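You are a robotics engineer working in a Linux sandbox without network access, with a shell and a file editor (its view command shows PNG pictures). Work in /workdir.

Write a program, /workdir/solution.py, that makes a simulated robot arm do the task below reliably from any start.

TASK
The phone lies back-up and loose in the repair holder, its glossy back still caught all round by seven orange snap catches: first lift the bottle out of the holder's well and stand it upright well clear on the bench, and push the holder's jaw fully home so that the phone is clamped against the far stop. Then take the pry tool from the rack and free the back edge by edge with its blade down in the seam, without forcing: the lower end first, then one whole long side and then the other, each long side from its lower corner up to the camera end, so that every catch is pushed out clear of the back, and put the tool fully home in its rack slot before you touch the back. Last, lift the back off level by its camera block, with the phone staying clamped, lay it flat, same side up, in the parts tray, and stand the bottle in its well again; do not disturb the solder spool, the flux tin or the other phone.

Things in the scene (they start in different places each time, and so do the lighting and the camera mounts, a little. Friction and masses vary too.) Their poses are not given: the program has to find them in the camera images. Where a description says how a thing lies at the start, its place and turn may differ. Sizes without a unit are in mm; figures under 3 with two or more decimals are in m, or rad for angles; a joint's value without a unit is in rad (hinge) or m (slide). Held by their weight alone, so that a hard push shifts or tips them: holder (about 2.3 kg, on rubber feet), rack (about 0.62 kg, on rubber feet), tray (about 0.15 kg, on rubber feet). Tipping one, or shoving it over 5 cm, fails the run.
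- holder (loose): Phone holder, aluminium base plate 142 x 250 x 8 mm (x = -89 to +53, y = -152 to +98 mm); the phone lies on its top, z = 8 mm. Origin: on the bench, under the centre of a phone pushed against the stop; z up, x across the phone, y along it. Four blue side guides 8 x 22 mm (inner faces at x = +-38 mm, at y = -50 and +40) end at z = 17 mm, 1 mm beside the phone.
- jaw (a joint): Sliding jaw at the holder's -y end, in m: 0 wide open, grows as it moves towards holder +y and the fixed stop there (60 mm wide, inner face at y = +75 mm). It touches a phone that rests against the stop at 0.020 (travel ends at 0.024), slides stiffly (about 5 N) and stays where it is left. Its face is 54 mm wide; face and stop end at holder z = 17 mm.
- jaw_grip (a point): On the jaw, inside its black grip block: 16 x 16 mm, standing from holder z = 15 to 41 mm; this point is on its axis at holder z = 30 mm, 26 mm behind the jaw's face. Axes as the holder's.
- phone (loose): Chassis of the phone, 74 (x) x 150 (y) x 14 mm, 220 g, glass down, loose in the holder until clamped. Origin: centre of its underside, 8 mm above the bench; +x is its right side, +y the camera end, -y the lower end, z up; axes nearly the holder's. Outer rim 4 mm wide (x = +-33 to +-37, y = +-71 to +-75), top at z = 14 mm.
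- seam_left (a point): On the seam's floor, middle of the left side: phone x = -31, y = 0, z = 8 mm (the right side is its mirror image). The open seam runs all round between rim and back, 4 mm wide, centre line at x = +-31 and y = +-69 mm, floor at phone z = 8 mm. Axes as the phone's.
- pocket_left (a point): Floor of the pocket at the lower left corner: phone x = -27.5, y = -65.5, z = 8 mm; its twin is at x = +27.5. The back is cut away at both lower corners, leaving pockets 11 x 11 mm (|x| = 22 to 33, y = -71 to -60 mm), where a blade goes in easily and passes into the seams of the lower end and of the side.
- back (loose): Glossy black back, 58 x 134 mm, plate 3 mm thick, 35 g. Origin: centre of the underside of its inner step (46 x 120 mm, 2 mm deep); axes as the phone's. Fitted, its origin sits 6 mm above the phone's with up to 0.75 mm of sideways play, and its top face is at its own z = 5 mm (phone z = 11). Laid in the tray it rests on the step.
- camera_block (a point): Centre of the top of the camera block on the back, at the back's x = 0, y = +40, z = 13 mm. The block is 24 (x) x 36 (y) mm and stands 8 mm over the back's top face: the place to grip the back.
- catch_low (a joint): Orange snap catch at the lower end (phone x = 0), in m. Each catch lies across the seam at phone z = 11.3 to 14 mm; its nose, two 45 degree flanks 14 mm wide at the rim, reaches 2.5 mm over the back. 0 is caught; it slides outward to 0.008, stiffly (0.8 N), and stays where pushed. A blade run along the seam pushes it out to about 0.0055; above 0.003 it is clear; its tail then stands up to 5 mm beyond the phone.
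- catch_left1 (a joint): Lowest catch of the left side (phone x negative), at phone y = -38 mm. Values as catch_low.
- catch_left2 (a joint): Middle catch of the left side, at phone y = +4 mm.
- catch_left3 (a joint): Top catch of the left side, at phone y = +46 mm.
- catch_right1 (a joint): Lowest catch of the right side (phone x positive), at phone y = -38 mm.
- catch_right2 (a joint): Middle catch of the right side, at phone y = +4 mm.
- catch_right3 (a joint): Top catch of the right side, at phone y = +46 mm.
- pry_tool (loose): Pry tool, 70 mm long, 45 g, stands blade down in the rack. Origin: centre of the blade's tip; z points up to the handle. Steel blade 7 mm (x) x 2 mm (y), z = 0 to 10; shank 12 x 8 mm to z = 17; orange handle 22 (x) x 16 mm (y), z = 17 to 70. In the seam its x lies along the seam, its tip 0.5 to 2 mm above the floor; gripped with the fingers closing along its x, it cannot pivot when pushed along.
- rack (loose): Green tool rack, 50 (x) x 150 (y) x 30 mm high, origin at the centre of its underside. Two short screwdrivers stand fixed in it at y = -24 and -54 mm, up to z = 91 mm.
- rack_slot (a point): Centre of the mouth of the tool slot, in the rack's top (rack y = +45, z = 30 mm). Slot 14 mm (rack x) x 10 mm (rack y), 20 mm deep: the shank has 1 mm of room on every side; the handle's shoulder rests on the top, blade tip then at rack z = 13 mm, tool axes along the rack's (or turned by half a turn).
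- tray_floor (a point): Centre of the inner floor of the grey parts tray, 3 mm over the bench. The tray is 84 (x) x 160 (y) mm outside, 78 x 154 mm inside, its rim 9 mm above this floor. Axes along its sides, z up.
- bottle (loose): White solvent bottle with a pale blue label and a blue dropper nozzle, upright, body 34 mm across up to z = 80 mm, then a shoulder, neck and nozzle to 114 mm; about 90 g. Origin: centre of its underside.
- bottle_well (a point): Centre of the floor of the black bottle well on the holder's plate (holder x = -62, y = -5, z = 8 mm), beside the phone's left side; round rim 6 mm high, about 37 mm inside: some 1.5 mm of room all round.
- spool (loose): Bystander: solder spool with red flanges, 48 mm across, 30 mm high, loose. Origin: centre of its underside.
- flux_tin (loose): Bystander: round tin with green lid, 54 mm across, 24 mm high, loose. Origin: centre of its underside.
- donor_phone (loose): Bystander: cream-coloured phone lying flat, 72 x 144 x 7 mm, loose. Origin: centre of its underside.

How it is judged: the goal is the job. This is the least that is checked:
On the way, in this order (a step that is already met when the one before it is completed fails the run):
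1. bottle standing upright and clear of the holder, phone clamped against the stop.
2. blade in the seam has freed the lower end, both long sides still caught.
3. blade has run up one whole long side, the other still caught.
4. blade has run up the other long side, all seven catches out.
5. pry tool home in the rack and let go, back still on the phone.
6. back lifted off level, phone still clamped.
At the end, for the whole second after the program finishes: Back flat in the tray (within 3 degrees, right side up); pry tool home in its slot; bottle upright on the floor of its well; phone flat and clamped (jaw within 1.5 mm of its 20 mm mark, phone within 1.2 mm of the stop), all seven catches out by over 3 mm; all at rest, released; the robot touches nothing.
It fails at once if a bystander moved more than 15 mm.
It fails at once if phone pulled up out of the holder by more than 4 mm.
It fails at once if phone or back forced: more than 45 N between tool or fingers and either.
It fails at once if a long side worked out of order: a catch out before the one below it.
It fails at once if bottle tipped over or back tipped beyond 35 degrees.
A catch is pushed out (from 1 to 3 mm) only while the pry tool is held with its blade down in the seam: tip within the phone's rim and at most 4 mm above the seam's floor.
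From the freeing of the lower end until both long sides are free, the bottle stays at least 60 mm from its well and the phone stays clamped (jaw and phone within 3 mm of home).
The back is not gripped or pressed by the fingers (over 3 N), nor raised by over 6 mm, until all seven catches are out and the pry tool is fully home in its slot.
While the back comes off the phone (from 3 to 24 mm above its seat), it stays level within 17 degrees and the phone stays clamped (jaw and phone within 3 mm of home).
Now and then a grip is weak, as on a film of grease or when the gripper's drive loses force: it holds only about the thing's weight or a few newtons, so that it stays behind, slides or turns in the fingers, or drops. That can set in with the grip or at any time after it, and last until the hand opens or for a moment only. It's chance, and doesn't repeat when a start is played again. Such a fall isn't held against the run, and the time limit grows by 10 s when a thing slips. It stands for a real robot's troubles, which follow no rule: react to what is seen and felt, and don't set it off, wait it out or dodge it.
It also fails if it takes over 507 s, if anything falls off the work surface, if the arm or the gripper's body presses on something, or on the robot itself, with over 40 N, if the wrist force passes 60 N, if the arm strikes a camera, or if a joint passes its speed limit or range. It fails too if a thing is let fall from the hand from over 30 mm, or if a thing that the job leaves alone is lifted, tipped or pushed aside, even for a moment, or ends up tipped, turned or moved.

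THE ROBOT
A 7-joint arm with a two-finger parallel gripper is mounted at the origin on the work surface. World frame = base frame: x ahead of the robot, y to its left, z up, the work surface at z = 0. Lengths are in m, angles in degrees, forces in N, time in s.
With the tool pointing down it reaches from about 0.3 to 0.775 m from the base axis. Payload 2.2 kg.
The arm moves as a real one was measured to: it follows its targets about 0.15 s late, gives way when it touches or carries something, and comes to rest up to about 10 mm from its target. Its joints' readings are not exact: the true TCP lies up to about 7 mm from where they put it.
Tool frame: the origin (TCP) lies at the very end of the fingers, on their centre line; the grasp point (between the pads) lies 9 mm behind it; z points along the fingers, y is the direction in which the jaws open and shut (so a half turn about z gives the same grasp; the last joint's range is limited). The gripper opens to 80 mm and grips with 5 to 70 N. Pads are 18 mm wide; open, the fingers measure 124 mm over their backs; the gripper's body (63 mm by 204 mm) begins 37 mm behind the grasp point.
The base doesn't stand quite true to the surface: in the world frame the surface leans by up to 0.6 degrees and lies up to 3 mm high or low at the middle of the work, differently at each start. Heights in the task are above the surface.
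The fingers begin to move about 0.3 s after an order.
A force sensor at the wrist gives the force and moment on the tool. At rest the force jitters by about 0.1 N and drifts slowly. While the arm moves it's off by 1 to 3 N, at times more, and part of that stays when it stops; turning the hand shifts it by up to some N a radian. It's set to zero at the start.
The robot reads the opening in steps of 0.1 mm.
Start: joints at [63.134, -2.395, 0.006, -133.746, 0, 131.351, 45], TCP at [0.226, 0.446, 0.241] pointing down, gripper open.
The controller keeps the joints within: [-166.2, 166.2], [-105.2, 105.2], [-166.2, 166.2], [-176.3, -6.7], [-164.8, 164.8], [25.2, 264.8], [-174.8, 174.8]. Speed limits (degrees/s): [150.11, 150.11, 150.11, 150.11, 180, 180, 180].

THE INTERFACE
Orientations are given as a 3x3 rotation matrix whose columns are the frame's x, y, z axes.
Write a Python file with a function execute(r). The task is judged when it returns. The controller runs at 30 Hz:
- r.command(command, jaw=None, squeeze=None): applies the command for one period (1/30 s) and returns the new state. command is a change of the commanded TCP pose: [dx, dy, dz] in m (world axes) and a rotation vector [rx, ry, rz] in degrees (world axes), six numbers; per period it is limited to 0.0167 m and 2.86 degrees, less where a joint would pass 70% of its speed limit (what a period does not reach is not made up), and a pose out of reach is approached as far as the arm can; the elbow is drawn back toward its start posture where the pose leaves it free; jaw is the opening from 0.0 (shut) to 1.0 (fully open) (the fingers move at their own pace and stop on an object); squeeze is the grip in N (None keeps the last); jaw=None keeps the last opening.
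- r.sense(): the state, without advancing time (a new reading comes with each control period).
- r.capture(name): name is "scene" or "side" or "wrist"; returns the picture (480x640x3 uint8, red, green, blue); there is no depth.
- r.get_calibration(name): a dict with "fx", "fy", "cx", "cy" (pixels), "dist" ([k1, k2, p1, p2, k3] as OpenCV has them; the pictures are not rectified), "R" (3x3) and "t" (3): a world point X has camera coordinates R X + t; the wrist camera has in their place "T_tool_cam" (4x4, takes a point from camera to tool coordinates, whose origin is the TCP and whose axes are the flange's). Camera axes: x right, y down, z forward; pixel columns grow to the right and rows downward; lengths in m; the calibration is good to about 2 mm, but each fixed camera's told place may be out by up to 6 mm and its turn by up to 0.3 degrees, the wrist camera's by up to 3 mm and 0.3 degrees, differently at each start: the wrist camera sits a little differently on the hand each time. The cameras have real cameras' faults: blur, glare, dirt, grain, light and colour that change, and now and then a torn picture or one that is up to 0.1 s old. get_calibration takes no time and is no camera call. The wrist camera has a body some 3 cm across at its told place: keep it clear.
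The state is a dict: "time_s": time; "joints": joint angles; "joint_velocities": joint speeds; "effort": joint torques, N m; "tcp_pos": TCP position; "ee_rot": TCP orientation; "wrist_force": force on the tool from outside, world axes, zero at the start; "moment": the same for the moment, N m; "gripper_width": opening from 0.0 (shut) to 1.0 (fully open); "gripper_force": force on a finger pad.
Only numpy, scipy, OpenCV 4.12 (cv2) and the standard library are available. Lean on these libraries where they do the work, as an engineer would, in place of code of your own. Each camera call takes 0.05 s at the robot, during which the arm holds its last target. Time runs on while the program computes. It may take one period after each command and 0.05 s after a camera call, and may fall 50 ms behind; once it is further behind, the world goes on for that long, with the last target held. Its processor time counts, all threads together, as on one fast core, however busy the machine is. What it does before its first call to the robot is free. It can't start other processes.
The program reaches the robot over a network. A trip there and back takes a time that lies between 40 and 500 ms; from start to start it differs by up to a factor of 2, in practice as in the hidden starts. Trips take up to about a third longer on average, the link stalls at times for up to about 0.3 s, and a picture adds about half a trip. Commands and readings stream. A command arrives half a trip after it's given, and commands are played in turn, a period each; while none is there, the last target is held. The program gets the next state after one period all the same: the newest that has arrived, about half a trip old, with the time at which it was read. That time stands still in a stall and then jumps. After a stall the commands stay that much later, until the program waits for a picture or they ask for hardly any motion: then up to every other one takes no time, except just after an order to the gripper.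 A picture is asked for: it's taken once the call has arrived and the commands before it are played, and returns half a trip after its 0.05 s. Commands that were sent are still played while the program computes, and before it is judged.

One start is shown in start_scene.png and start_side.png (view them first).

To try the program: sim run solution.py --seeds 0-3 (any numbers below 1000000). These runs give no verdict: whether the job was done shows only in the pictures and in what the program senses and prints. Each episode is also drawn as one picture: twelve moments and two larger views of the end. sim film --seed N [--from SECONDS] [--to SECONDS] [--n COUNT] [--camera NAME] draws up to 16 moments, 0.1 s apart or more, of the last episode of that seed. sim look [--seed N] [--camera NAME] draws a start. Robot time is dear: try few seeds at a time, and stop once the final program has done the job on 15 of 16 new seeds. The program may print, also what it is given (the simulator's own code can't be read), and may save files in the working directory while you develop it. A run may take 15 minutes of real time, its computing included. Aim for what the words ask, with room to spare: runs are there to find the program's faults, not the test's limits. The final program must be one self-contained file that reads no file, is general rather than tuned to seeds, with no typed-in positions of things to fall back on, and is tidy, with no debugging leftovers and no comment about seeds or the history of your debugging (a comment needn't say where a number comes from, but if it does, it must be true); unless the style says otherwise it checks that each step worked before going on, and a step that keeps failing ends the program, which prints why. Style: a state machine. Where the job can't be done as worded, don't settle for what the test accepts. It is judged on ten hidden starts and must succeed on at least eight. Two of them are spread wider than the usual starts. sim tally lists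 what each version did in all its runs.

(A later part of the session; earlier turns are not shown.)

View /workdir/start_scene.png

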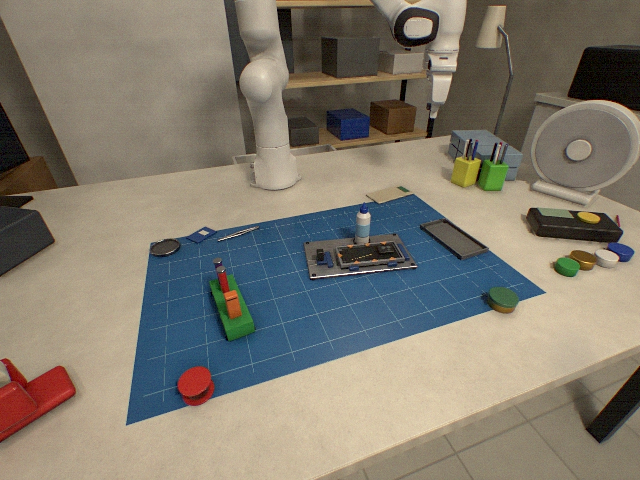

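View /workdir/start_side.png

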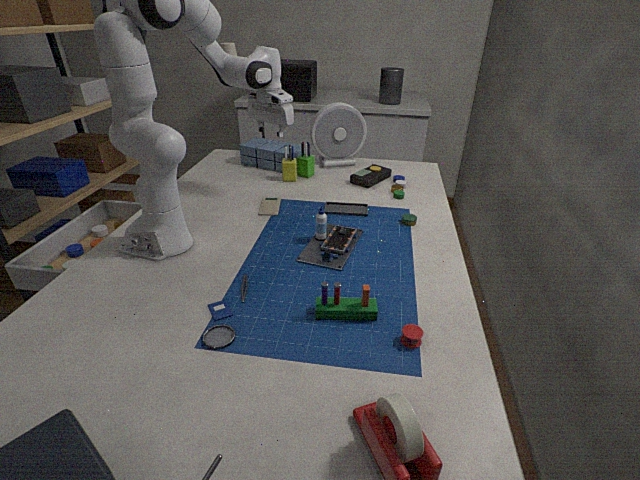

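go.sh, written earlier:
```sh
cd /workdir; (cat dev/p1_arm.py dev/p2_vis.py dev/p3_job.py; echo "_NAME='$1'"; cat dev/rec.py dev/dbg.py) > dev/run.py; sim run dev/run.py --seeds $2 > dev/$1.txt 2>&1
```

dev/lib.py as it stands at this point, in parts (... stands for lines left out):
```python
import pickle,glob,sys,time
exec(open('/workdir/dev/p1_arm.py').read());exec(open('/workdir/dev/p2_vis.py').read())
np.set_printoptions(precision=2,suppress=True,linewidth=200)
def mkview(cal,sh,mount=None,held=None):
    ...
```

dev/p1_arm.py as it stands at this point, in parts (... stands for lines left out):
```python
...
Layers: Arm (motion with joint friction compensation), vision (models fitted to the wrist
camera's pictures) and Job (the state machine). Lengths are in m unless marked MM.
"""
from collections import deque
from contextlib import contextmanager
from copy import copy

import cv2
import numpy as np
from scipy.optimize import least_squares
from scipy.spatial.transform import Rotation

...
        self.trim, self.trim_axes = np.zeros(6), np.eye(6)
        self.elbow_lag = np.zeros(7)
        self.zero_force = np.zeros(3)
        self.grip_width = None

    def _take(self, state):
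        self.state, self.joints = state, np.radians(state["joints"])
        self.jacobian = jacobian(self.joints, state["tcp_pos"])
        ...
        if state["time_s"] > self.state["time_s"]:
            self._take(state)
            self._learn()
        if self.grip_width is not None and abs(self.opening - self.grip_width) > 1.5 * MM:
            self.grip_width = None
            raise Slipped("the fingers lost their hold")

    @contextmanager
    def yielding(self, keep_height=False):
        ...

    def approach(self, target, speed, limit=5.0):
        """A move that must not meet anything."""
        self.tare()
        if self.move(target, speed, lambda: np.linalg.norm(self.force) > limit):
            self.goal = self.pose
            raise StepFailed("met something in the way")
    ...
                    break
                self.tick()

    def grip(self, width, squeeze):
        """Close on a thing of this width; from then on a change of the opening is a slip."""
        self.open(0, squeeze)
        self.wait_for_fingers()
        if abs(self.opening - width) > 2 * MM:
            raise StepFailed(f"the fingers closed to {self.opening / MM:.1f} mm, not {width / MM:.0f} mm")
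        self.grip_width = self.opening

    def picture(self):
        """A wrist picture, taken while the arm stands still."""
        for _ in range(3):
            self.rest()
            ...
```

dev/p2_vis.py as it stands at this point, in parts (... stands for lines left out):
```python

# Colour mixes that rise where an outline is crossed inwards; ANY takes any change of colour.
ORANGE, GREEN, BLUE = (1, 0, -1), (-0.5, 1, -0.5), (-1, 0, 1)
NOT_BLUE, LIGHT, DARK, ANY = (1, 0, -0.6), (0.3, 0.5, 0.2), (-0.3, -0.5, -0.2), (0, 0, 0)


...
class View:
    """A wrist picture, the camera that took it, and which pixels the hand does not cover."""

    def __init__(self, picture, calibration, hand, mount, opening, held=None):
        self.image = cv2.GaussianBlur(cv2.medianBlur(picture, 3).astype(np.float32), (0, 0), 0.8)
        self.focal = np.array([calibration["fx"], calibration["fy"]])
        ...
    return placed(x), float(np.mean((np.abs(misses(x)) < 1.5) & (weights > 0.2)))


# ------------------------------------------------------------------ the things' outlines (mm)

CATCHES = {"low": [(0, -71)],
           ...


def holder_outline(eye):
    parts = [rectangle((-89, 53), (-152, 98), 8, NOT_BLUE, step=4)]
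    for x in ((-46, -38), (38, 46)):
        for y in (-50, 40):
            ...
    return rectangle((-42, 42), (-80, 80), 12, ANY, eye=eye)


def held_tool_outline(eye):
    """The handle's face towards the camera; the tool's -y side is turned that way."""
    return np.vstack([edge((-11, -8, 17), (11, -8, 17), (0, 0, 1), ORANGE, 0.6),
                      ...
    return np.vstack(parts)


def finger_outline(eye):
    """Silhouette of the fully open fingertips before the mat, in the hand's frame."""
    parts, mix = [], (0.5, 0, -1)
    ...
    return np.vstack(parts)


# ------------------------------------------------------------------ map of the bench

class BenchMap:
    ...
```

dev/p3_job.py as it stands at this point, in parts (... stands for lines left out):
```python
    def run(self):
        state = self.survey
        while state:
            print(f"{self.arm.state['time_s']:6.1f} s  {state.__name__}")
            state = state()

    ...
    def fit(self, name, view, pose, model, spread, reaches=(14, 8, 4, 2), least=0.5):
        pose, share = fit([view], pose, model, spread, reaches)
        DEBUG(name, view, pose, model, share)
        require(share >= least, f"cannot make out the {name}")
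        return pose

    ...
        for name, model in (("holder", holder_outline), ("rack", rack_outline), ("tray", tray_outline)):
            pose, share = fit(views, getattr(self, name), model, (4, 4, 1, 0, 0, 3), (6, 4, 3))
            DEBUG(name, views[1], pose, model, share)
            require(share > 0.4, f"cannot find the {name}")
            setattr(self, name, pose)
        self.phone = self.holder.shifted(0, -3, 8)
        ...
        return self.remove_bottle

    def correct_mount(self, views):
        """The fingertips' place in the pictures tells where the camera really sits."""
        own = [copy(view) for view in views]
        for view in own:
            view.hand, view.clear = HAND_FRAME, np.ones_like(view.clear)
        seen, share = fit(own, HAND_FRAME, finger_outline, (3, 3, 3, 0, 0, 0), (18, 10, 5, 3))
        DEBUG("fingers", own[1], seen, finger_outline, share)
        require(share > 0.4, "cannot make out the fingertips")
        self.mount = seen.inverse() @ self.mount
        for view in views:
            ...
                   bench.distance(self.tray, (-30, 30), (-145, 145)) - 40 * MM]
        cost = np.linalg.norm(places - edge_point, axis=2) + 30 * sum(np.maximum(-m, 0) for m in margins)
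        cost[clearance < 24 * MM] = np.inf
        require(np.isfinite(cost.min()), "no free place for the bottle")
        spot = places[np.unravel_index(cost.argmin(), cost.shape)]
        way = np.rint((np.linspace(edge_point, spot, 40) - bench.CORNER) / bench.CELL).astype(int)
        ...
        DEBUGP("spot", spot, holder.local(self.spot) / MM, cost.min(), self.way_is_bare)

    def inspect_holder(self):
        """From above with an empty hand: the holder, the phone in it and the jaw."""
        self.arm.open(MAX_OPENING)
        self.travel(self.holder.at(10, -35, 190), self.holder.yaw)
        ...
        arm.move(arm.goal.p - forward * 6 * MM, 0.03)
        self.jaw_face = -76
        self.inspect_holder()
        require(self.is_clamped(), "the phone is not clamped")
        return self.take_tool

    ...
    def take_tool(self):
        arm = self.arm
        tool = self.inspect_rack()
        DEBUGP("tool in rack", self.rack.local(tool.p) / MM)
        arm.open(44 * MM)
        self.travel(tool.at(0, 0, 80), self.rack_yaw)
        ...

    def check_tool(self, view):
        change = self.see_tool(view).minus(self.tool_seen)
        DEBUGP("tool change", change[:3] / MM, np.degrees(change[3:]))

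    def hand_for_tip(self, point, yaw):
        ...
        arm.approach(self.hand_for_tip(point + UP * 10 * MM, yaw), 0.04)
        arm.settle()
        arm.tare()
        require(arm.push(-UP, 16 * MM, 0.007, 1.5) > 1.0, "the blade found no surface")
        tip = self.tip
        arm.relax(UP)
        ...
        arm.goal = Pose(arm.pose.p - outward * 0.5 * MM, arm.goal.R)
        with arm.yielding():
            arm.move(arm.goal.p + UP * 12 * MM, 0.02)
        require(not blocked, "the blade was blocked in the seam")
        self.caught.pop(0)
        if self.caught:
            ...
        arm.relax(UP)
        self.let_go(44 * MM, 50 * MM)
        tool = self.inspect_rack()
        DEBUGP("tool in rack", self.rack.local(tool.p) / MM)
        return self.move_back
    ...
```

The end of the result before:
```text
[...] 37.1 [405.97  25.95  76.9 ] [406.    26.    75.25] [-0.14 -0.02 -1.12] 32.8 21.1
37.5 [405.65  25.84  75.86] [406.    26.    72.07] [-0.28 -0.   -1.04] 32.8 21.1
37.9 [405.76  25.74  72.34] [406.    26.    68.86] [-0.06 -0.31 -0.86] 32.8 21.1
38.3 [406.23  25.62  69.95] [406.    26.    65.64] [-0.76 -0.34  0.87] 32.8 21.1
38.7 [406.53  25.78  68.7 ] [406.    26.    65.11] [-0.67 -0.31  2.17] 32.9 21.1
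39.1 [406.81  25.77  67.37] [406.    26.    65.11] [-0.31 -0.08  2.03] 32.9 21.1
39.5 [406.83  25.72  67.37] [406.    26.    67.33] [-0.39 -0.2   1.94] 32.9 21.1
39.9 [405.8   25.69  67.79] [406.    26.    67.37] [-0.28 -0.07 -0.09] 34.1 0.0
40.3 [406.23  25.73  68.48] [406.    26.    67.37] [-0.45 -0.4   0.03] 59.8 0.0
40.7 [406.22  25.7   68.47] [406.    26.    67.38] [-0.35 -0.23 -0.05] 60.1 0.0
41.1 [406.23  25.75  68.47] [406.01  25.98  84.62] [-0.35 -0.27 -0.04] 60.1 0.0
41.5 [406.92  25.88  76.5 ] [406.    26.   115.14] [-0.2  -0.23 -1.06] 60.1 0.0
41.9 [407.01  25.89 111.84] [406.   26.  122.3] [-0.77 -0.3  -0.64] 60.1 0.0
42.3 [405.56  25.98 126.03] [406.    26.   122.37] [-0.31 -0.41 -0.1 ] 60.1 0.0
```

```bash
cd /workdir; python3 - <<'E'
s=open('dev/p1_arm.py').read()
s=s.replace('''        self.grip_width = None

    def _take''','''        self.grip_width, self.least_grip = None, 0

    def _take''')
s=s.replace('''        if self.grip_width is not None and abs(self.opening - self.grip_width) > 1.5 * MM:
            self.grip_width = None
            raise Slipped("the fingers lost their hold")
''','''            self._watch_grip()

    def _watch_grip(self):
        if self.grip_width is None:
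            return
        if abs(self.opening - self.grip_width) > 2 * MM:
            self.grip_width, self.goal = None, self.path
            raise Slipped("the fingers lost their hold")
        if self.state["gripper_force"] < self.least_grip:
            self.least_grip, self.goal = 0, self.path
            raise Slipped("the grip went weak")
''')
a=s.index('    def grip(self');b=s.index('    def picture')
s=s[:a]+'''    def grip(self, width, squeeze):
        """Close on a thing of this width; from then on the opening and the pad force are watched."""
        self.open(0, squeeze)
        self.wait_for_fingers()
        if abs(self.opening - width) > 2.5 * MM:
            raise StepFailed(f"the fingers closed to {self.opening / MM:.1f} mm, not {width / MM:.0f} mm")
        self.grip_width, self.least_grip = self.opening, 0.75 * squeeze
        self._watch_grip()

'''+s[b:]
s=s.replace('''        self.tare()
        if self.move(target, speed, lambda''','''        self.tare()
        if self.move(target, speed, lambda''')
open('dev/p1_arm.py','w').write(s)

s=open('dev/p2_vis.py').read()
s=s.replace("NOT_BLUE, LIGHT, DARK, ANY =","CAP_BLUE, NOT_BLUE, LIGHT, DARK, ANY =").replace("= (1, 0, -0.6), (0.3","= (-0.6, -0.6, 1), (1, 0, -0.6), (0.3")
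s=s.replace("NOT_BLUE, step=4)]","NOT_BLUE, step=4, eye=eye)]")
s=s.replace(", hand, mount, opening, held=None):",", hand, mount, opening, held=None):")
a=s.index('def held_tool_outline');b=s.index('def finger_outline')
s=s[:a]+'''def arc(centre, radius, angles, mix):
    out = np.c_[np.cos(angles), np.sin(angles), np.zeros(len(angles))]
    return np.hstack([(centre + out * radius) * MM, np.cross(UP, out), -out, np.tile(mix, (len(angles), 1))])


def back_outline(eye):
    """The plate, the camera block with its two large lenses, and the two stripes."""
    parts = [rectangle((-29, 29), (-60, 67), 5, ANY, step=5, eye=eye),
             rectangle((-12, 12), (22, 58), 13, ANY, eye=eye)]
    for y in (36, 49):
        parts.append(arc((-5.3, y, 13), 4.6, np.linspace(0, 6, 18), LIGHT))
    for start, end in (((4.5, 7), (19.3, -51)), ((-9.7, -7.5), (-18.5, -52.5))):
        for side in (-1, 1):
            parts.append(edge((start[0] + side, start[1], 5), (end[0] + side, end[1], 5), (-side, 0, 0), LIGHT))
    return np.vstack(parts)


def bottle_outline(eye):
    """The sides of the body and of the cap, and the cap's lower edge."""
    heading = np.arctan2(eye[1], eye[0])
    parts = [arc((0, 0, 88), 9.3, heading + np.linspace(-1.1, 1.1, 30), CAP_BLUE)]
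    for radius, heights, step, mix in ((16.8, (12, 78), 2, ANY), (9.3, (88, 100), 1, CAP_BLUE)):
        graze = np.arccos(min(radius * MM / np.hypot(eye[0], eye[1]), 0.99))
        for angle in (heading - graze, heading + graze):
            out = np.array([np.cos(angle), np.sin(angle), 0])
            parts.append(edge(radius * out + heights[0] * UP, radius * out + heights[1] * UP, -out, mix, step))
    return np.vstack(parts)


'''+s[b:]
s=s.replace('''# ------------------------------------------------------------------ the things' outlines''','''def search(view, guesses, model, spread):
    """Fit the most promising of many guesses; returns the best pose and its share."""
    def promise(pose):
        outline = model(pose.local(view.camera.p))[::2]
        return find_edges(view, pose, outline, 6)[3].sum() / len(outline)

    fits = [fit([view], pose, model, spread) for pose in sorted(guesses, key=promise)[-12:]]
    return max(fits, key=lambda result: result[1])


# ------------------------------------------------------------------ the things' outlines''')
s=s.replace('''# ------------------------------------------------------------------ map of''','''# ------------------------------------------------------------------ checks by eye

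def catch_travel(view, phone, base):
    """How far (mm) a catch's tail stands beyond the phone."""
    across, nose = catch_axes(*base)
    beyond = np.arange(-3, 11, 0.25)
    places = base - (4 + beyond)[:, None, None] * nose + np.arange(-4, 5)[:, None] * across
    points = np.dstack([places, np.full(places.shape[:2], 14)]) * MM
    orange = (view.colours(view.project(phone.apply(points)))[0] @ ORANGE).mean(1)
    fall = orange[:-6] - orange[6:]
    return beyond[fall.argmax() + 3] if fall.max() > 8 else 0.0


def strip_between_fingers(view, mix):
    """A colour's strength, row by row, down the middle of whatever the hand holds."""
    column = round(view.project(view.hand.at(8, 0, -5))[0])
    return tint(view.image[:, column - 14:column + 15].mean(1), mix)


def cap_row(view):
    """The picture row at which the held bottle's cap begins."""
    return 340 + int(np.gradient(strip_between_fingers(view, CAP_BLUE))[340:].argmax())


class ToolSeat:
    """Follows the tool in the fingers by two marks: the handle's lower edge and its dark band."""

    PADS = np.array([0, 0, -9 * MM])

    def __init__(self, view, tool):
        self.tool, self.marks = tool, []
        for strength, heights in zip(self.strengths(view), (np.arange(8, 26, 0.05), np.arange(58, 70, 0.05))):
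            points = tool.apply(np.c_[0 * heights, 0 * heights - 8, heights] * MM)
            self.marks.append(points[self.read(view, strength, points).argmax()])

    @staticmethod
    def strengths(view):
        orange = np.clip(strip_between_fingers(view, (1, -0.5, -0.5)), 0, None)
        orange = np.minimum(orange / max(np.median(orange[365:400]), 0.05), 1.1)
        return (np.gradient(gaussian_filter1d(orange, 2)) * 6,
                np.minimum(np.roll(orange, 14), np.roll(orange, -14)) - gaussian_filter1d(orange, 4))

    @staticmethod
    def read(view, strength, points):
        rows = view.project(view.hand.apply(points))[..., 1]
        return np.interp(rows, np.arange(len(strength)), strength, 0, 0)

    def measure(self, view):
        """The tool's pose in the hand, how far it slid down (m) and how far it pivoted (rad)."""
        slide, pivot = np.meshgrid(np.arange(-12, 30, 0.1) * MM, np.radians(np.arange(-35, 35, 0.2)))
        score = -np.abs(slide) * 4 - np.abs(pivot) * 0.1
        for mark, strength in zip(self.marks, self.strengths(view)):
            x, z = mark[0], mark[2] + slide - self.PADS[2]
            points = np.dstack([x * np.cos(pivot) + z * np.sin(pivot), 0 * z, z * np.cos(pivot) - x * np.sin(pivot)])
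            score += self.read(view, strength, points + self.PADS)
        slide, pivot = slide.flat[score.argmax()], pivot.flat[score.argmax()]
        moved = Pose(self.PADS, rot([0, pivot, 0])) @ Pose(self.tool.p - self.PADS + UP * slide, self.tool.R)
        return moved, slide, pivot


# ------------------------------------------------------------------ map of''')
open('dev/p2_vis.py','w').write(s)
s=open('dev/p1_arm.py').read()
s=s.replace("from scipy.optimize","from scipy.ndimage import gaussian_filter1d\nfrom scipy.optimize").replace("import deque","import Counter, deque")
open('dev/p1_arm.py','w').write(s)
E
cat > dev/p3_job.py <<'E'


# ------------------------------------------------------------------ the job

BOTTLE_GRIP = 72            # mm of the bottle below the TCP
TOOL_GRIP = 38              # mm of the tool below the TCP
TOOL_SQUEEZE = 50           # N
BLADE_HEIGHT = 1.2 * MM     # above the seam's floor
CLEAR_HEIGHT = 50 * MM      # a carried thing's underside then passes all low things
FREE_HEIGHT = 145 * MM      # the empty hand then passes everything
MAX_FAILURES = 5            # of one state
HAND_FRAME = Pose([0, 0, 0], np.eye(3))
TOOL_IN_HAND = np.array([[0.0, -1, 0], [-1, 0, 0], [0, 0, -1]])
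WELL, BESIDE_WELL = (-62, -5), (-112, -5)    # mm, in the holder's frame

# For each edge, in the phone's frame (mm): where the blade goes into the pocket, the direction
# towards the rim, the blade's distance from the rim there, the direction of the run, its length.
EDGES = {"low": ((-27.5, -66.5), (0, -1), 3.5, (1, 0), 55),
         "right": ((28, -65.5), (1, 0), 4, (0, 1), 130),
         "left": ((-28, -65.5), (-1, 0), 4, (0, 1), 130)}


def require(condition, message):
    if not condition:
        raise StepFailed(message)


def flat_distance(a, b):
    return np.linalg.norm(a[..., :2] - b[..., :2], axis=-1)


def segment_distance(points, start, end):
    span, offsets = end[:2] - start[:2], points[..., :2] - start[:2]
    share = np.clip(offsets @ span / (span @ span + 1e-12), 0, 1)
    return np.linalg.norm(offsets - share[..., None] * span, axis=-1)


class Job:
    """The state machine: each state does one step, checks it and returns the next state."""

    def __init__(self, robot):
        self.arm = Arm(robot)
        self.calibration = robot.get_calibration("wrist")
        told = np.array(self.calibration["T_tool_cam"])
        self.mount = Pose(told[:3, 3], told[:3, :3])
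        self.holder = self.phone = self.rack = self.tray = self.bottle = self.back = None
        self.jaw_face = -91             # mm along the holder
        self.jaw_force = 8              # N
        self.spot, self.bottle_lift = None, None
        self.load = None                # the held thing's pose in the hand
        self.first_cap_row = self.tool_seat = self.seam_slope = None
        self.caught, self.untouched = list(EDGES), list(EDGES)
        self.back_is_laid = False

    def run(self):
        after_failure = {self.lift_bottle: self.release_bottle, self.park_bottle: self.release_bottle,
                         self.seat_bottle: self.release_bottle, self.take_tool: self.secure_tool,
                         self.free_edge: self.secure_tool, self.check_edge: self.secure_tool,
                         self.return_tool: self.secure_tool, self.lift_back: self.release_back,
                         self.lay_back: self.release_back}
        state, failures = self.survey, Counter()
        while state:
            print(f"{self.arm.state['time_s']:6.1f} s  {state.__name__}")
            try:
                state = state()
            except StepFailed as failure:
                failures[state] += 1
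                print(f"{self.arm.state['time_s']:6.1f} s  {state.__name__} failed: {failure}")
                if failures[state] >= MAX_FAILURES:
                    print(f"Giving up: {state.__name__} keeps failing ({failure}).")
                    return
                state = after_failure.get(state, state)
        print("Done.")

    # ---- looking and moving

    def look(self):
        picture = self.arm.picture()
        hidden = self.load.apply(box_corners((-13, 13), (-10, 10), (0, 70))) if self.tool_seat else None
        return View(picture, self.calibration, self.arm.pose, self.mount, self.arm.opening, hidden)

    @staticmethod
    def locate(name, view, guess, model, spread, reaches=(14, 8, 4, 2), least=0.45):
        pose, share = fit([view], guess, model, spread, reaches)
        DEBUG(name, view, pose, model, share)
        require(share >= least, f"cannot make out the {name}")
        return pose

    def travel(self, point, yaw, height=FREE_HEIGHT, speed=0.25, opening=None):
        """Up to `height`, across, and down to `point`."""
        arm, height = self.arm, max(height, point[2])
        if arm.goal.p[2] < min(height, FREE_HEIGHT) - 10 * MM:
            arm.move(np.r_[arm.goal.p[:2], min(height, FREE_HEIGHT)], 0.6 * speed)
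        if opening is not None:
            arm.open(opening)
        arm.move(Pose(np.r_[point[:2], height], hand_down(yaw)), speed)
        if height > point[2]:
            arm.move(point, 0.5 * speed)

    def carry(self, point, yaw, radius, below, speed):
        """Travel as low as a thing of this radius, hanging this far below the TCP, safely can."""
        height = self.holder.p[2] + CLEAR_HEIGHT + below
        for place, top in ((self.bottle.p, 114), (self.rack.at(0, 45, 0), 83 * (self.tool_seat is None)),
                           (self.rack.at(0, -24, 0), 91), (self.rack.at(0, -54, 0), 91)):
            passing = segment_distance(place, self.arm.goal.p, point)
            if passing < radius + 28 * MM:
                height = max(height, place[2] + (top + 12) * MM + below)
            elif passing < 130 * MM:    # only the gripper's body, 46 mm above the TCP, goes over it
                height = max(height, place[2] + (top + 12 - 46) * MM)
        self.travel(point, yaw, height, speed)

    @property
    def load_pose(self):
        return self.arm.pose @ self.load

    def lower(self, distance, speed=0.008):
        """Go down until something carries the hand or its load; True if something did."""
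        self.arm.tare()
        met = self.arm.push(-UP, distance, speed, 1.2) > 0.8
        self.arm.relax(UP)
        return met

    def insert(self, seat, rise, step):
        """Lower the load into its socket at hand pose `seat`, trying all round if it lands on the edge."""
        arm = self.arm
        for angle in [None, 0, 180, 90, 270, 45, 225, 135, 315]:
            shift = np.zeros(3) if angle is None else rot(UP * np.radians(angle)) @ seat.R[:, 0] * step
            arm.move(Pose(seat.p + shift + UP * rise, seat.R), 0.03)
            arm.settle()
            met = self.lower(rise + 6 * MM)
            DEBUGP("insert", met, (arm.pose.p - seat.p) / MM)
            if arm.pose.p[2] < seat.p[2] + 3 * MM:
                return
            rise = min(rise, arm.pose.p[2] - seat.p[2] + 2 * MM)
            arm.move(arm.goal.p + UP * 2 * MM, 0.02)
        raise StepFailed("it does not go into its place")

    def let_go(self, opening, rise):
        self.arm.open(opening)
        self.load = self.tool_seat = None
        self.arm.wait_for_fingers()
        self.arm.move(self.arm.goal.p + UP * rise, 0.08)

    # ---- finding the things

    def survey(self):
        views = []
        for y in (0.29, 0.02, -0.25):
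            self.arm.move(Pose([0.53, y, 0.4], rot([0, -0.34, 0]) @ hand_down(0)), 0.3)
            views.append(self.look())
        self.correct_mount(views)
        bench, found = BenchMap(views), []
        for name, find, model in (("holder", bench.find_holder, holder_outline),
                                  ("rack", bench.find_rack, rack_outline),
                                  ("tray", bench.find_tray, tray_outline)):
            guess = find()
            pose, share = fit(views, guess, model, (4, 4, 0, 0, 0, 3), (6, 4, 3))
            DEBUG(name, views[1], pose, model, share)
            require(share > 0.4, f"cannot find the {name}")
            found.append(pose)
        self.holder, self.rack, self.tray = found
        self.choose_spot(bench)
        return self.find_bottle_in_well

    def correct_mount(self, views):
        """The fingertips' place in the pictures tells where the camera really sits."""
        own = [copy(view) for view in views]
        for view in own:
            view.hand, view.clear = HAND_FRAME, np.ones_like(view.clear)
        seen, share = fit(own, HAND_FRAME, finger_outline, (3, 3, 3, 0, 0, 0), (18, 10, 5, 3))
        DEBUG("fingers", own[1], seen, finger_outline, share)
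        require(share > 0.35, "cannot make out the fingertips")
        self.mount = seen.inverse() @ self.mount
        for view in views:
            view.mount = self.mount

    def choose_spot(self, bench):
        """The nearest bare place for the bottle that the hand will not need later."""
        holder, places, clearance = self.holder, bench.places, bench.clearance()
        beside, reach = holder.at(*BESIDE_WELL, 0), np.linalg.norm(places, axis=2)
        plate = bench.distance(holder, (-89, 53), (-152, 98))
        margins = [clearance - 35 * MM, plate - 45 * MM, reach - 0.33, 0.72 - reach,
                   flat_distance(places, holder.at(*WELL, 0)) - 90 * MM,
                   bench.distance(holder, (-130, 130), (-101, -37)) - 35 * MM,
                   bench.distance(holder, (-65, 90), (-255, 170)) - 35 * MM,
                   bench.distance(self.rack, (-25, 25), (-75, 75)) - 70 * MM,
                   flat_distance(places, self.rack.at(0, 45, 0)) - 140 * MM,
                   bench.distance(self.tray, (-30, 30), (-145, 145)) - 40 * MM,
                   0.05 * (segment_distance(places, holder.at(0, 40, 0), self.tray.p) - 160 * MM)]
        cost = flat_distance(places, beside) + 30 * sum(np.maximum(-margin, 0) for margin in margins)
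        cost[clearance < 24 * MM] = np.inf
        require(np.isfinite(cost.min()), "no free place for the bottle")
        spot = np.r_[places[np.unravel_index(cost.argmin(), cost.shape)], holder.p[2]]
        self.spot = holder.apply(holder.local(spot) * [1, 1, 0])
        way = tuple(np.rint((np.linspace(beside, spot, 40)[:, :2] - bench.CORNER) / bench.CELL).astype(int).T)
        bare = np.all(clearance[way] > np.minimum(plate[way] - 6 * MM, 22 * MM)) and plate[way].min() > 19 * MM
        self.bottle_lift = 7 * MM if bare else 40 * MM
        DEBUGP("spot", spot, holder.local(self.spot) / MM, cost.min(), bare)

    def inspect_holder(self):
        """From above with an empty hand: the holder, the phone in it and the jaw."""
        self.travel(self.holder.at(10, -35, 190), self.holder.yaw, opening=MAX_OPENING)
        view = self.look()
        self.holder = self.locate("holder", view, self.holder, holder_outline, (3, 3, 3, 0.2, 0.2, 1))
        self.phone = self.locate("phone", view, self.holder.shifted(0, -2 if self.untouched else 0, 8),
                                 self.phone_model, (1, 4, 0, 0, 0, 0.4), (10, 6, 3, 2) if self.untouched else (4, 3, 2), 0.35)
        jaw = self.locate("jaw", view, self.holder.shifted(0, self.jaw_face, 0), jaw_outline,
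                          (0.3, 5, 0, 0, 0, 0), least=0.25)
        self.jaw_face = self.holder.local(jaw.p)[1] / MM
        DEBUGP("phone", self.holder.local(self.phone.p) / MM, "jaw", self.jaw_face)
        return view

    def phone_model(self, eye):
        return phone_outline(eye, self.untouched)

    def is_clamped(self):
        return self.holder.local(self.phone.p)[1] > -0.8 * MM and self.jaw_face > -76

    # ---- the bottle

    def find_bottle_in_well(self):
        self.bottle = self.locate("bottle", self.inspect_holder(), self.holder.shifted(*WELL, 8),
                                  bottle_outline, (1, 1, 0, 0, 0, 0), (8, 4, 2), 0.35)
        return self.lift_bottle

    def find_bottle(self):
        """Look where the bottle was last let go; it may stand on the bench, in the well or on its rim."""
        last = self.bottle.p
        self.travel(np.r_[last[:2], self.holder.p[2] + FREE_HEIGHT], self.holder.yaw, opening=MAX_OPENING)
        view = self.look()

        def standing(point):
            x, y, _ = self.holder.local(point) / MM
            off_well = np.hypot(x - WELL[0], y - WELL[1])
            z = 0 if x < -89 or not -152 < y < 98 else 14 if 4.5 < off_well < 22 else 8
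            return self.holder.shifted(x, y, z)

        steps = np.arange(-24, 25, 3) * MM
        guesses = [standing(last + [dx, dy, 0]) for dx in steps for dy in steps]
        bottle, share = search(view, guesses, bottle_outline, (3, 3, 0, 0, 0, 0))
        DEBUG("bottle", view, bottle, bottle_outline, share)
        require(share > 0.45, "cannot see the bottle standing upright")
        self.bottle = bottle
        from_well = flat_distance(bottle.p, self.holder.at(*WELL, 0))
        if self.back_is_laid and from_well < 3 * MM:
            return None
        if not self.back_is_laid and flat_distance(bottle.p, self.spot) < 8 * MM:
            return self.clamp_phone
        return self.lift_bottle

    def lift_bottle(self):
        arm, foot = self.arm, self.bottle.p
        self.travel(foot + UP * 128 * MM, self.holder.yaw, opening=60 * MM)
        arm.approach(foot + UP * 92 * MM, 0.06)
        arm.settle(0.6 * MM)
        arm.approach(foot + UP * BOTTLE_GRIP * MM, 0.025, 3)
        arm.settle(0.5 * MM)
        self.load = Pose(arm.pose.local(foot) * [1, 0, 1], arm.pose.R.T)
        arm.grip(33.5 * MM, 35)
        self.first_cap_row = cap_row(self.look())
        self.move_bottle(np.r_[foot[:2], self.holder.p[2] + (19 if self.over_plate(foot) else 7) * MM], 0.02)
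        self.check_bottle()
        return self.seat_bottle if self.back_is_laid else self.park_bottle

    def over_plate(self, foot):
        x, y, _ = self.holder.local(foot) / MM
        return x > -109 and -172 < y < 118

    def move_bottle(self, foot, speed):
        self.arm.move(foot - self.arm.goal.R @ self.load.p, speed)

    def check_bottle(self):
        shift = cap_row(self.look()) - self.first_cap_row
        DEBUGP("cap", self.first_cap_row, shift)
        if abs(shift) > 6:
            raise Slipped("the bottle moved in the fingers")

    def cross_bench(self, target):
        """Carry the bottle, low and slowly, to stand over `target`."""
        height = self.spot[2] + self.bottle_lift
        self.move_bottle(np.r_[self.arm.goal.apply(self.load.p)[:2], height], 0.04)
        self.move_bottle(np.r_[target[:2], height], 0.04)

    def park_bottle(self):
        if self.over_plate(self.load_pose.p):
            self.move_bottle(self.holder.at(*BESIDE_WELL, 19), 0.035)
        self.cross_bench(self.spot)
        self.move_bottle(self.spot + UP * 6 * MM, 0.04)
        self.arm.wait(1.0)
        require(self.lower(14 * MM), "the bottle did not meet the bench")
        return self.release_bottle

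    def seat_bottle(self):
        arm = self.arm
        if not self.over_plate(self.load_pose.p):
            self.cross_bench(self.holder.at(*BESIDE_WELL, 0))
            self.move_bottle(self.holder.at(*BESIDE_WELL, 19), 0.04)
            self.check_bottle()
        self.move_bottle(self.holder.at(*WELL, 19), 0.035)
        self.insert(Pose(self.holder.at(*WELL, 8) - arm.goal.R @ self.load.p, arm.goal.R), 10 * MM, 1.8 * MM)
        return self.release_bottle

    def release_bottle(self):
        """Stand the bottle on the nearest level place, if it is in the hand at all, and let go."""
        arm = self.arm
        arm.grip_width = None
        if self.load is not None:
            foot = self.load_pose.p
            if arm.opening > 10 * MM and self.holder.local(foot)[2] > (8 if self.over_plate(foot) else 0) * MM + 2.5 * MM:
                off_well = flat_distance(foot, self.holder.at(*WELL, 0))
                if self.over_plate(foot) and off_well > 2 * MM:
                    level = self.holder.at(*(WELL if off_well < 20 * MM else BESIDE_WELL), 0)
                    self.move_bottle(np.r_[level[:2], arm.goal.apply(self.load.p)[2]], 0.03)
                arm.rest()
                self.lower(self.holder.local(self.load_pose.p)[2] + 2 * MM)
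            self.bottle = self.load_pose
        self.let_go(60 * MM, 30 * MM)
        return self.find_bottle

    # ---- the jaw

    def clamp_phone(self):
        arm = self.arm
        self.inspect_holder()
        forward, behind = self.holder.R[:, 1], 34 + 15    # face to the block's back, TCP to a finger's back
        self.travel(self.holder.at(0, self.jaw_face - behind - 9, 60), self.holder.yaw, opening=0)
        arm.approach(self.holder.at(0, self.jaw_face - behind - 9, 29), 0.04)
        arm.settle(0.7 * MM)
        arm.tare()
        with arm.yielding(keep_height=True):
            arm.move(self.holder.at(0, -75 - behind + 3, 29), 0.012, lambda: -arm.force @ forward > self.jaw_force)
        force = arm.push(forward, 20 * MM, 0.004, self.jaw_force)
        DEBUGP("jaw force", force, self.holder.local(arm.pose.p) / MM)
        self.jaw_face = min(self.holder.local(arm.pose.p)[1] / MM + behind, -75)
        arm.goal = Pose(arm.pose.p, arm.goal.R)
        arm.move(arm.goal.p - forward * 7 * MM, 0.03)
        self.inspect_holder()
        self.jaw_force += 1.5
        require(self.is_clamped(), "the phone is not clamped")
        return self.take_tool if self.caught else self.find_back_on_phone

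    # ---- the pry tool

    @property
    def rack_yaw(self):
        return wrap(self.rack.yaw + np.pi / 2, np.pi)

    def inspect_rack(self):
        """From above with an empty hand: the rack, and the tool standing in it."""
        self.travel(self.rack.at(0, 25, 165) - hand_down(self.rack_yaw)[:, 0] * 10 * MM, self.rack_yaw,
                    opening=MAX_OPENING)
        view = self.look()
        self.rack = self.locate("rack", view, self.rack, rack_outline, (3, 3, 3, 0, 0, 2))
        tool = self.locate("pry tool", view, self.rack.shifted(0, 45, 13), handle_top_outline, (2, 2, 0, 0, 0, 3))
        DEBUGP("tool in rack", self.rack.local(tool.p) / MM)
        return tool

    def take_tool(self):
        arm, tool = self.arm, self.inspect_rack()
        self.travel(tool.at(0, 0, 82), self.rack_yaw, opening=44 * MM)
        arm.settle(0.8 * MM)
        arm.approach(tool.at(0, 0, TOOL_GRIP), 0.03)
        arm.settle(0.5 * MM)
        arm.grip(22 * MM, TOOL_SQUEEZE)
        view = self.look()
        self.load = Pose(view.hand.local(tool.p) * [1, 0, 1], TOOL_IN_HAND)
        self.tool_seat = ToolSeat(view, self.load)
        with arm.yielding():
            arm.move(arm.goal.p + UP * 9 * MM, 0.02)
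        self.check_tool(self.look())
        arm.move(arm.goal.p + UP * 16 * MM, 0.03)
        return self.free_edge if self.caught else self.return_tool

    def tool_has_moved(self, view):
        tool, slide, pivot = self.tool_seat.measure(view)
        DEBUGP("tool change", slide / MM, np.degrees(pivot), [round(m[2]*1000,1) for m in self.tool_seat.marks])
        moved = abs(slide) > 1.5 * MM or abs(pivot) > np.radians(1.8)
        self.load = tool if moved else self.tool_seat.tool
        return moved

    def check_tool(self, view):
        if self.tool_has_moved(view):
            raise Slipped("the tool moved in the fingers")

    def hand_for_tool(self, tip, yaw):
        return Pose(tip, hand_down(yaw) @ TOOL_IN_HAND) @ self.load.inverse()

    def carry_tool(self, tip, yaw):
        self.carry(tip - hand_down(yaw) @ self.load.p, yaw, 40 * MM, self.load.p[2], 0.18)

    def inspect_phone(self, across):
        """With the tool in hand, along or across the phone: the phone's pose and the tool's seat."""
        self.carry_tool(self.phone.at(*((0, -75) if across else (-28, -12)), 54), self.phone.yaw + across * np.pi / 2)
        view = self.look()
        self.check_tool(view)
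        inside = self.holder.inverse() @ self.phone

        def holder_with_phone(eye):
            rows = self.phone_model(inside.local(eye))
            rows[:, :3] = inside.apply(rows[:, :3])
            return np.vstack([holder_outline(eye), rows])

        self.holder = self.locate("holder", view, self.holder, holder_with_phone, (2, 2, 0, 0, 0, 0.3), (8, 5, 3, 2), 0.35)
        self.phone = self.locate("phone", view, self.holder @ inside, self.phone_model, (1, 1, 0, 0, 0, 0.2), (4, 3, 2), 0.35)
        DEBUGP("phone", self.holder.local(self.phone.p) / MM)
        return view

    def touch_with_blade(self, point, yaw):
        """Lower the blade onto a surface expected at `point`; returns where its tip came to rest."""
        arm = self.arm
        arm.move(self.hand_for_tool(np.r_[point[:2], self.holder.p[2] + CLEAR_HEIGHT], yaw), 0.12)
        arm.approach(self.hand_for_tool(point + UP * 10 * MM, yaw), 0.04)
        arm.settle()
        require(self.lower(14 * MM, 0.007), "the blade found no surface")
        tip = self.load_pose.p
        DEBUGP("touch", (tip - point) / MM, arm.force)
        require(abs(tip[2] - point[2]) < 2.4 * MM, "the blade stopped at the wrong height")
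        return tip

    def free_edge(self):
        """Into the pocket, down to the floor, up a little, out to the rim, and along the seam."""
        arm, name = self.arm, self.caught[0]
        pocket, outward, gap, along, length = EDGES[name]
        across = name == "low"
        self.inspect_phone(across)
        yaw = self.phone.yaw + across * np.pi / 2
        outward, along = self.phone.R[:, :2] @ outward, self.phone.R[:, :2] @ along
        stop_top = None
        if not across and self.seam_slope is None:
            stop_top = self.touch_with_blade(self.holder.at(0, 81, 17), yaw)
            arm.move(arm.goal.p + UP * 30 * MM, 0.06)
        floor = self.touch_with_blade(self.phone.at(*pocket, 8), yaw)
        if stop_top is not None:
            self.seam_slope = along[2] + (self.holder.local(stop_top)[2] - self.holder.local(floor)[2] - 1 * MM) / (146 * MM)
            DEBUGP("slope", self.seam_slope, along[2])
        if not across:
            along = np.r_[along[:2], self.seam_slope]
        arm.move(arm.goal.p + UP * BLADE_HEIGHT, 0.01)
        arm.wait(0.4)
        arm.settle()
        arm.tare()
        force = arm.push(outward, (gap + 2.5) * MM, 0.006, 1.2)
        DEBUGP("wall", force, self.phone.local(self.load_pose.p) / MM)
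        require(force > 0.4, "the blade did not meet the rim")
        arm.relax(outward)
        arm.move(arm.goal.p + outward * 0.8 * MM, 0.01)    # lean on the rim, against the catches' push
        self.untouched = self.caught[1:]
        with arm.yielding(keep_height=True):
            blocked = arm.move(arm.goal.p + along * length * MM, 0.014, lambda: np.linalg.norm(arm.force) > 8)
        arm.rest()
        DEBUGP("end", blocked, self.phone.local(self.load_pose.p) / MM, arm.force)
        require(not blocked, "the blade was blocked in the seam")
        if PROBE:
            z = self.load_pose.p[2]; self.lower(4 * MM, 0.005); DEBUGP("PROBE blade height", (z - self.load_pose.p[2]) / MM)
        arm.goal = Pose(arm.pose.p - outward * 0.7 * MM, arm.goal.R)
        with arm.yielding():
            arm.move(arm.goal.p + UP * 11 * MM, 0.02)
        self.check_tool(self.look())
        return self.check_edge

    def check_edge(self):
        view = self.inspect_phone(False)
        travels = [catch_travel(view, self.phone, base) for base in CATCHES[self.caught[0]]]
        DEBUGP("catches", [catch_travel(view, self.phone, base) for side in CATCHES.values() for base in side])
        require(min(travels) > 3.4, f"a catch of the {self.caught[0]} edge is not clear")
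        self.caught.pop(0)
        return self.free_edge if self.caught else self.return_tool

    def secure_tool(self):
        """After trouble with the tool in hand: get it out of the seam, and seat it afresh if it slipped."""
        arm = self.arm
        arm.goal = Pose(arm.pose.p, arm.goal.R)
        if self.tool_seat is None or (flat_distance(self.load_pose.p, self.rack.at(0, 45, 0)) < 8 * MM
                                      and self.rack.local(self.load_pose.p)[2] < 26 * MM):
            arm.grip_width = None
            if self.tool_seat is not None:
                self.lower(self.rack.local(self.load_pose.p)[2] - 11 * MM)
            self.let_go(44 * MM, 10 * MM)
            return self.take_tool
        require(arm.opening > 15 * MM, "the tool has fallen")
        moved = self.tool_has_moved(self.look())
        if self.holder.local(self.load_pose.p)[2] < 26 * MM:
            if moved or not arm.least_grip:
                self.regrip_standing_tool()
            with arm.yielding():
                arm.move(arm.goal.p + UP * 14 * MM, 0.015)
            moved = self.tool_has_moved(self.look()) or moved
        sound = arm.least_grip and arm.grip_width and not moved
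        return self.free_edge if sound and self.caught else self.return_tool

    def regrip_standing_tool(self):
        """With the blade on the seam's floor, open so briefly that the tool has no time to tip."""
        arm = self.arm
        slide = self.load.p[2] - self.tool_seat.tool.p[2]
        self.lower(max(self.holder.local(self.load_pose.p)[2] - 16 * MM, 0) + max(slide, 0) + 1 * MM)
        arm.open(28 * MM)
        arm.wait(2 * DT)
        arm.grip(22 * MM, TOOL_SQUEEZE)
        self.tool_has_moved(self.look())

    def return_tool(self):
        arm = self.arm
        self.carry_tool(self.rack.at(0, 45, 52), self.rack_yaw)
        view = self.look()
        self.tool_has_moved(view)
        self.rack = self.locate("rack", view, self.rack, rack_outline, (0.5, 0.5, 0, 0, 0, 0), (6, 3, 2), 0.25)
        arm.approach(self.hand_for_tool(self.rack.at(0, 45, 35), self.rack_yaw), 0.04)
        self.insert(self.hand_for_tool(self.rack.at(0, 45, 13), self.rack_yaw), 22 * MM, 1.3 * MM)
        self.tool_has_moved(self.look())
        require(self.rack.local(self.load_pose.p)[2] < 16 * MM, "the tool slid up instead of going home")
        self.let_go(44 * MM, 45 * MM)
        return self.take_tool if self.caught else self.check_rack

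    def check_rack(self):
        home = flat_distance(self.inspect_rack().p, self.rack.at(0, 45, 0)) < 2.2 * MM
        return self.find_back_on_phone if home else self.take_tool

    # ---- the back

    def find_back_on_phone(self):
        self.inspect_holder()
        self.back = self.phone.shifted(0, 0, 6)
        return self.lift_back if self.is_clamped() else self.clamp_phone

    def find_back(self):
        """Look where the back was last let go or lost."""
        last = self.back
        self.travel(np.r_[last.at(-10, -12, 0)[:2], 0.16], last.yaw, opening=MAX_OPENING)
        view = self.look()
        floor = self.holder.p[2]
        guesses = [Pose.flat(*last.at(dx, dy, 0)[:2], floor + z * MM, last.yaw + np.radians(turn))
                   for dx in range(-18, 19, 6) for dy in range(-18, 19, 6)
                   for turn in range(-18, 19, 6) for z in (2, 16)]
        back, share = search(view, guesses, back_outline, (4, 4, 6, 1, 1, 4))
        DEBUG("back", view, back, back_outline, share)
        require(share > 0.45, "cannot find the back")
        self.back = back
        self.tray = self.locate("tray", view, self.tray, tray_outline, (1, 1, 0, 0, 0, 0.5), (5, 3, 2), 0)
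        corners = self.tray.local(back.apply(box_corners((-29, 29), (-67, 67), (0,)))) / MM
        DEBUGP("back in tray", np.abs(corners).max(0))
        self.back_is_laid = bool(np.all(np.abs(corners[:, :2]) < (39.5, 77.5)) and back.R[2, 2] > np.cos(np.radians(4)))
        return self.fetch_bottle if self.back_is_laid else self.lift_back

    def lift_back(self):
        """The fingers close along the back, so that its weight cannot turn it between them."""
        arm, back = self.arm, self.back
        upright = back if back.R[2, 2] < np.cos(np.radians(3)) else Pose.flat(*back.p, back.yaw)
        facing = upright.R @ hand_down(0)
        self.travel(back.at(0, 40, 40), back.yaw, opening=46 * MM)
        arm.approach(Pose(back.at(0, 40, 17), facing), 0.04)
        arm.settle(0.5 * MM)
        require(self.lower(17 * MM, 0.006), "the fingers met nothing beside the camera block")
        depth = back.local(arm.pose.p)[2]
        DEBUGP("depth", depth / MM)
        require(depth < 11 * MM, "the fingers landed on the camera block")
        arm.move(arm.goal.p + UP * 0.4 * MM, 0.01)
        arm.wait(0.5)
        self.load = arm.pose.inverse() @ back
        self.load.p[1] = 40 * MM
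        arm.grip(36 * MM, 30)
        with arm.yielding():
            arm.move(arm.goal.p + UP * 26 * MM, 0.02)
        arm.wait(0.6)
        return self.lay_back

    def lay_back(self):
        arm = self.arm
        yaw = wrap(self.tray.yaw - np.pi / 2, np.pi) + np.pi / 2
        target = Pose.flat(*self.tray.at(0, 0, 3), yaw).shifted(0, -2, 0) @ self.load.inverse()
        self.carry(target.p + UP * 20 * MM, yaw, 112 * MM, self.load.p[2], 0.14)
        arm.approach(Pose(target.p + UP * 7 * MM, target.R), 0.025)
        arm.wait(0.8)
        require(self.lower(14 * MM), "the back did not meet the tray")
        return self.release_back

    def release_back(self):
        """Let go of the back; if it still hangs in a weak grip, first bring it to the phone or the tray."""
        arm = self.arm
        if self.load is not None:
            back = self.load_pose
            if arm.grip_width and back.p[2] > self.tray.p[2] + 6 * MM:
                if flat_distance(back.p, self.back.p) > 3 * MM:
                    return self.lay_back
                arm.grip_width = None
                self.lower(back.p[2] - self.back.p[2] + 2 * MM, 0.012)
            self.back = self.load_pose
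        self.let_go(44 * MM, 30 * MM)
        return self.find_back

    def fetch_bottle(self):
        self.inspect_holder()
        return self.find_bottle if self.is_clamped() else self.clamp_phone


def execute(r):
    Job(r).run()
E
echo "PROBE=True" >> dev/dbg.py; time bash dev/go.sh r2 1,4,8,14; cat dev/r2.txt
```

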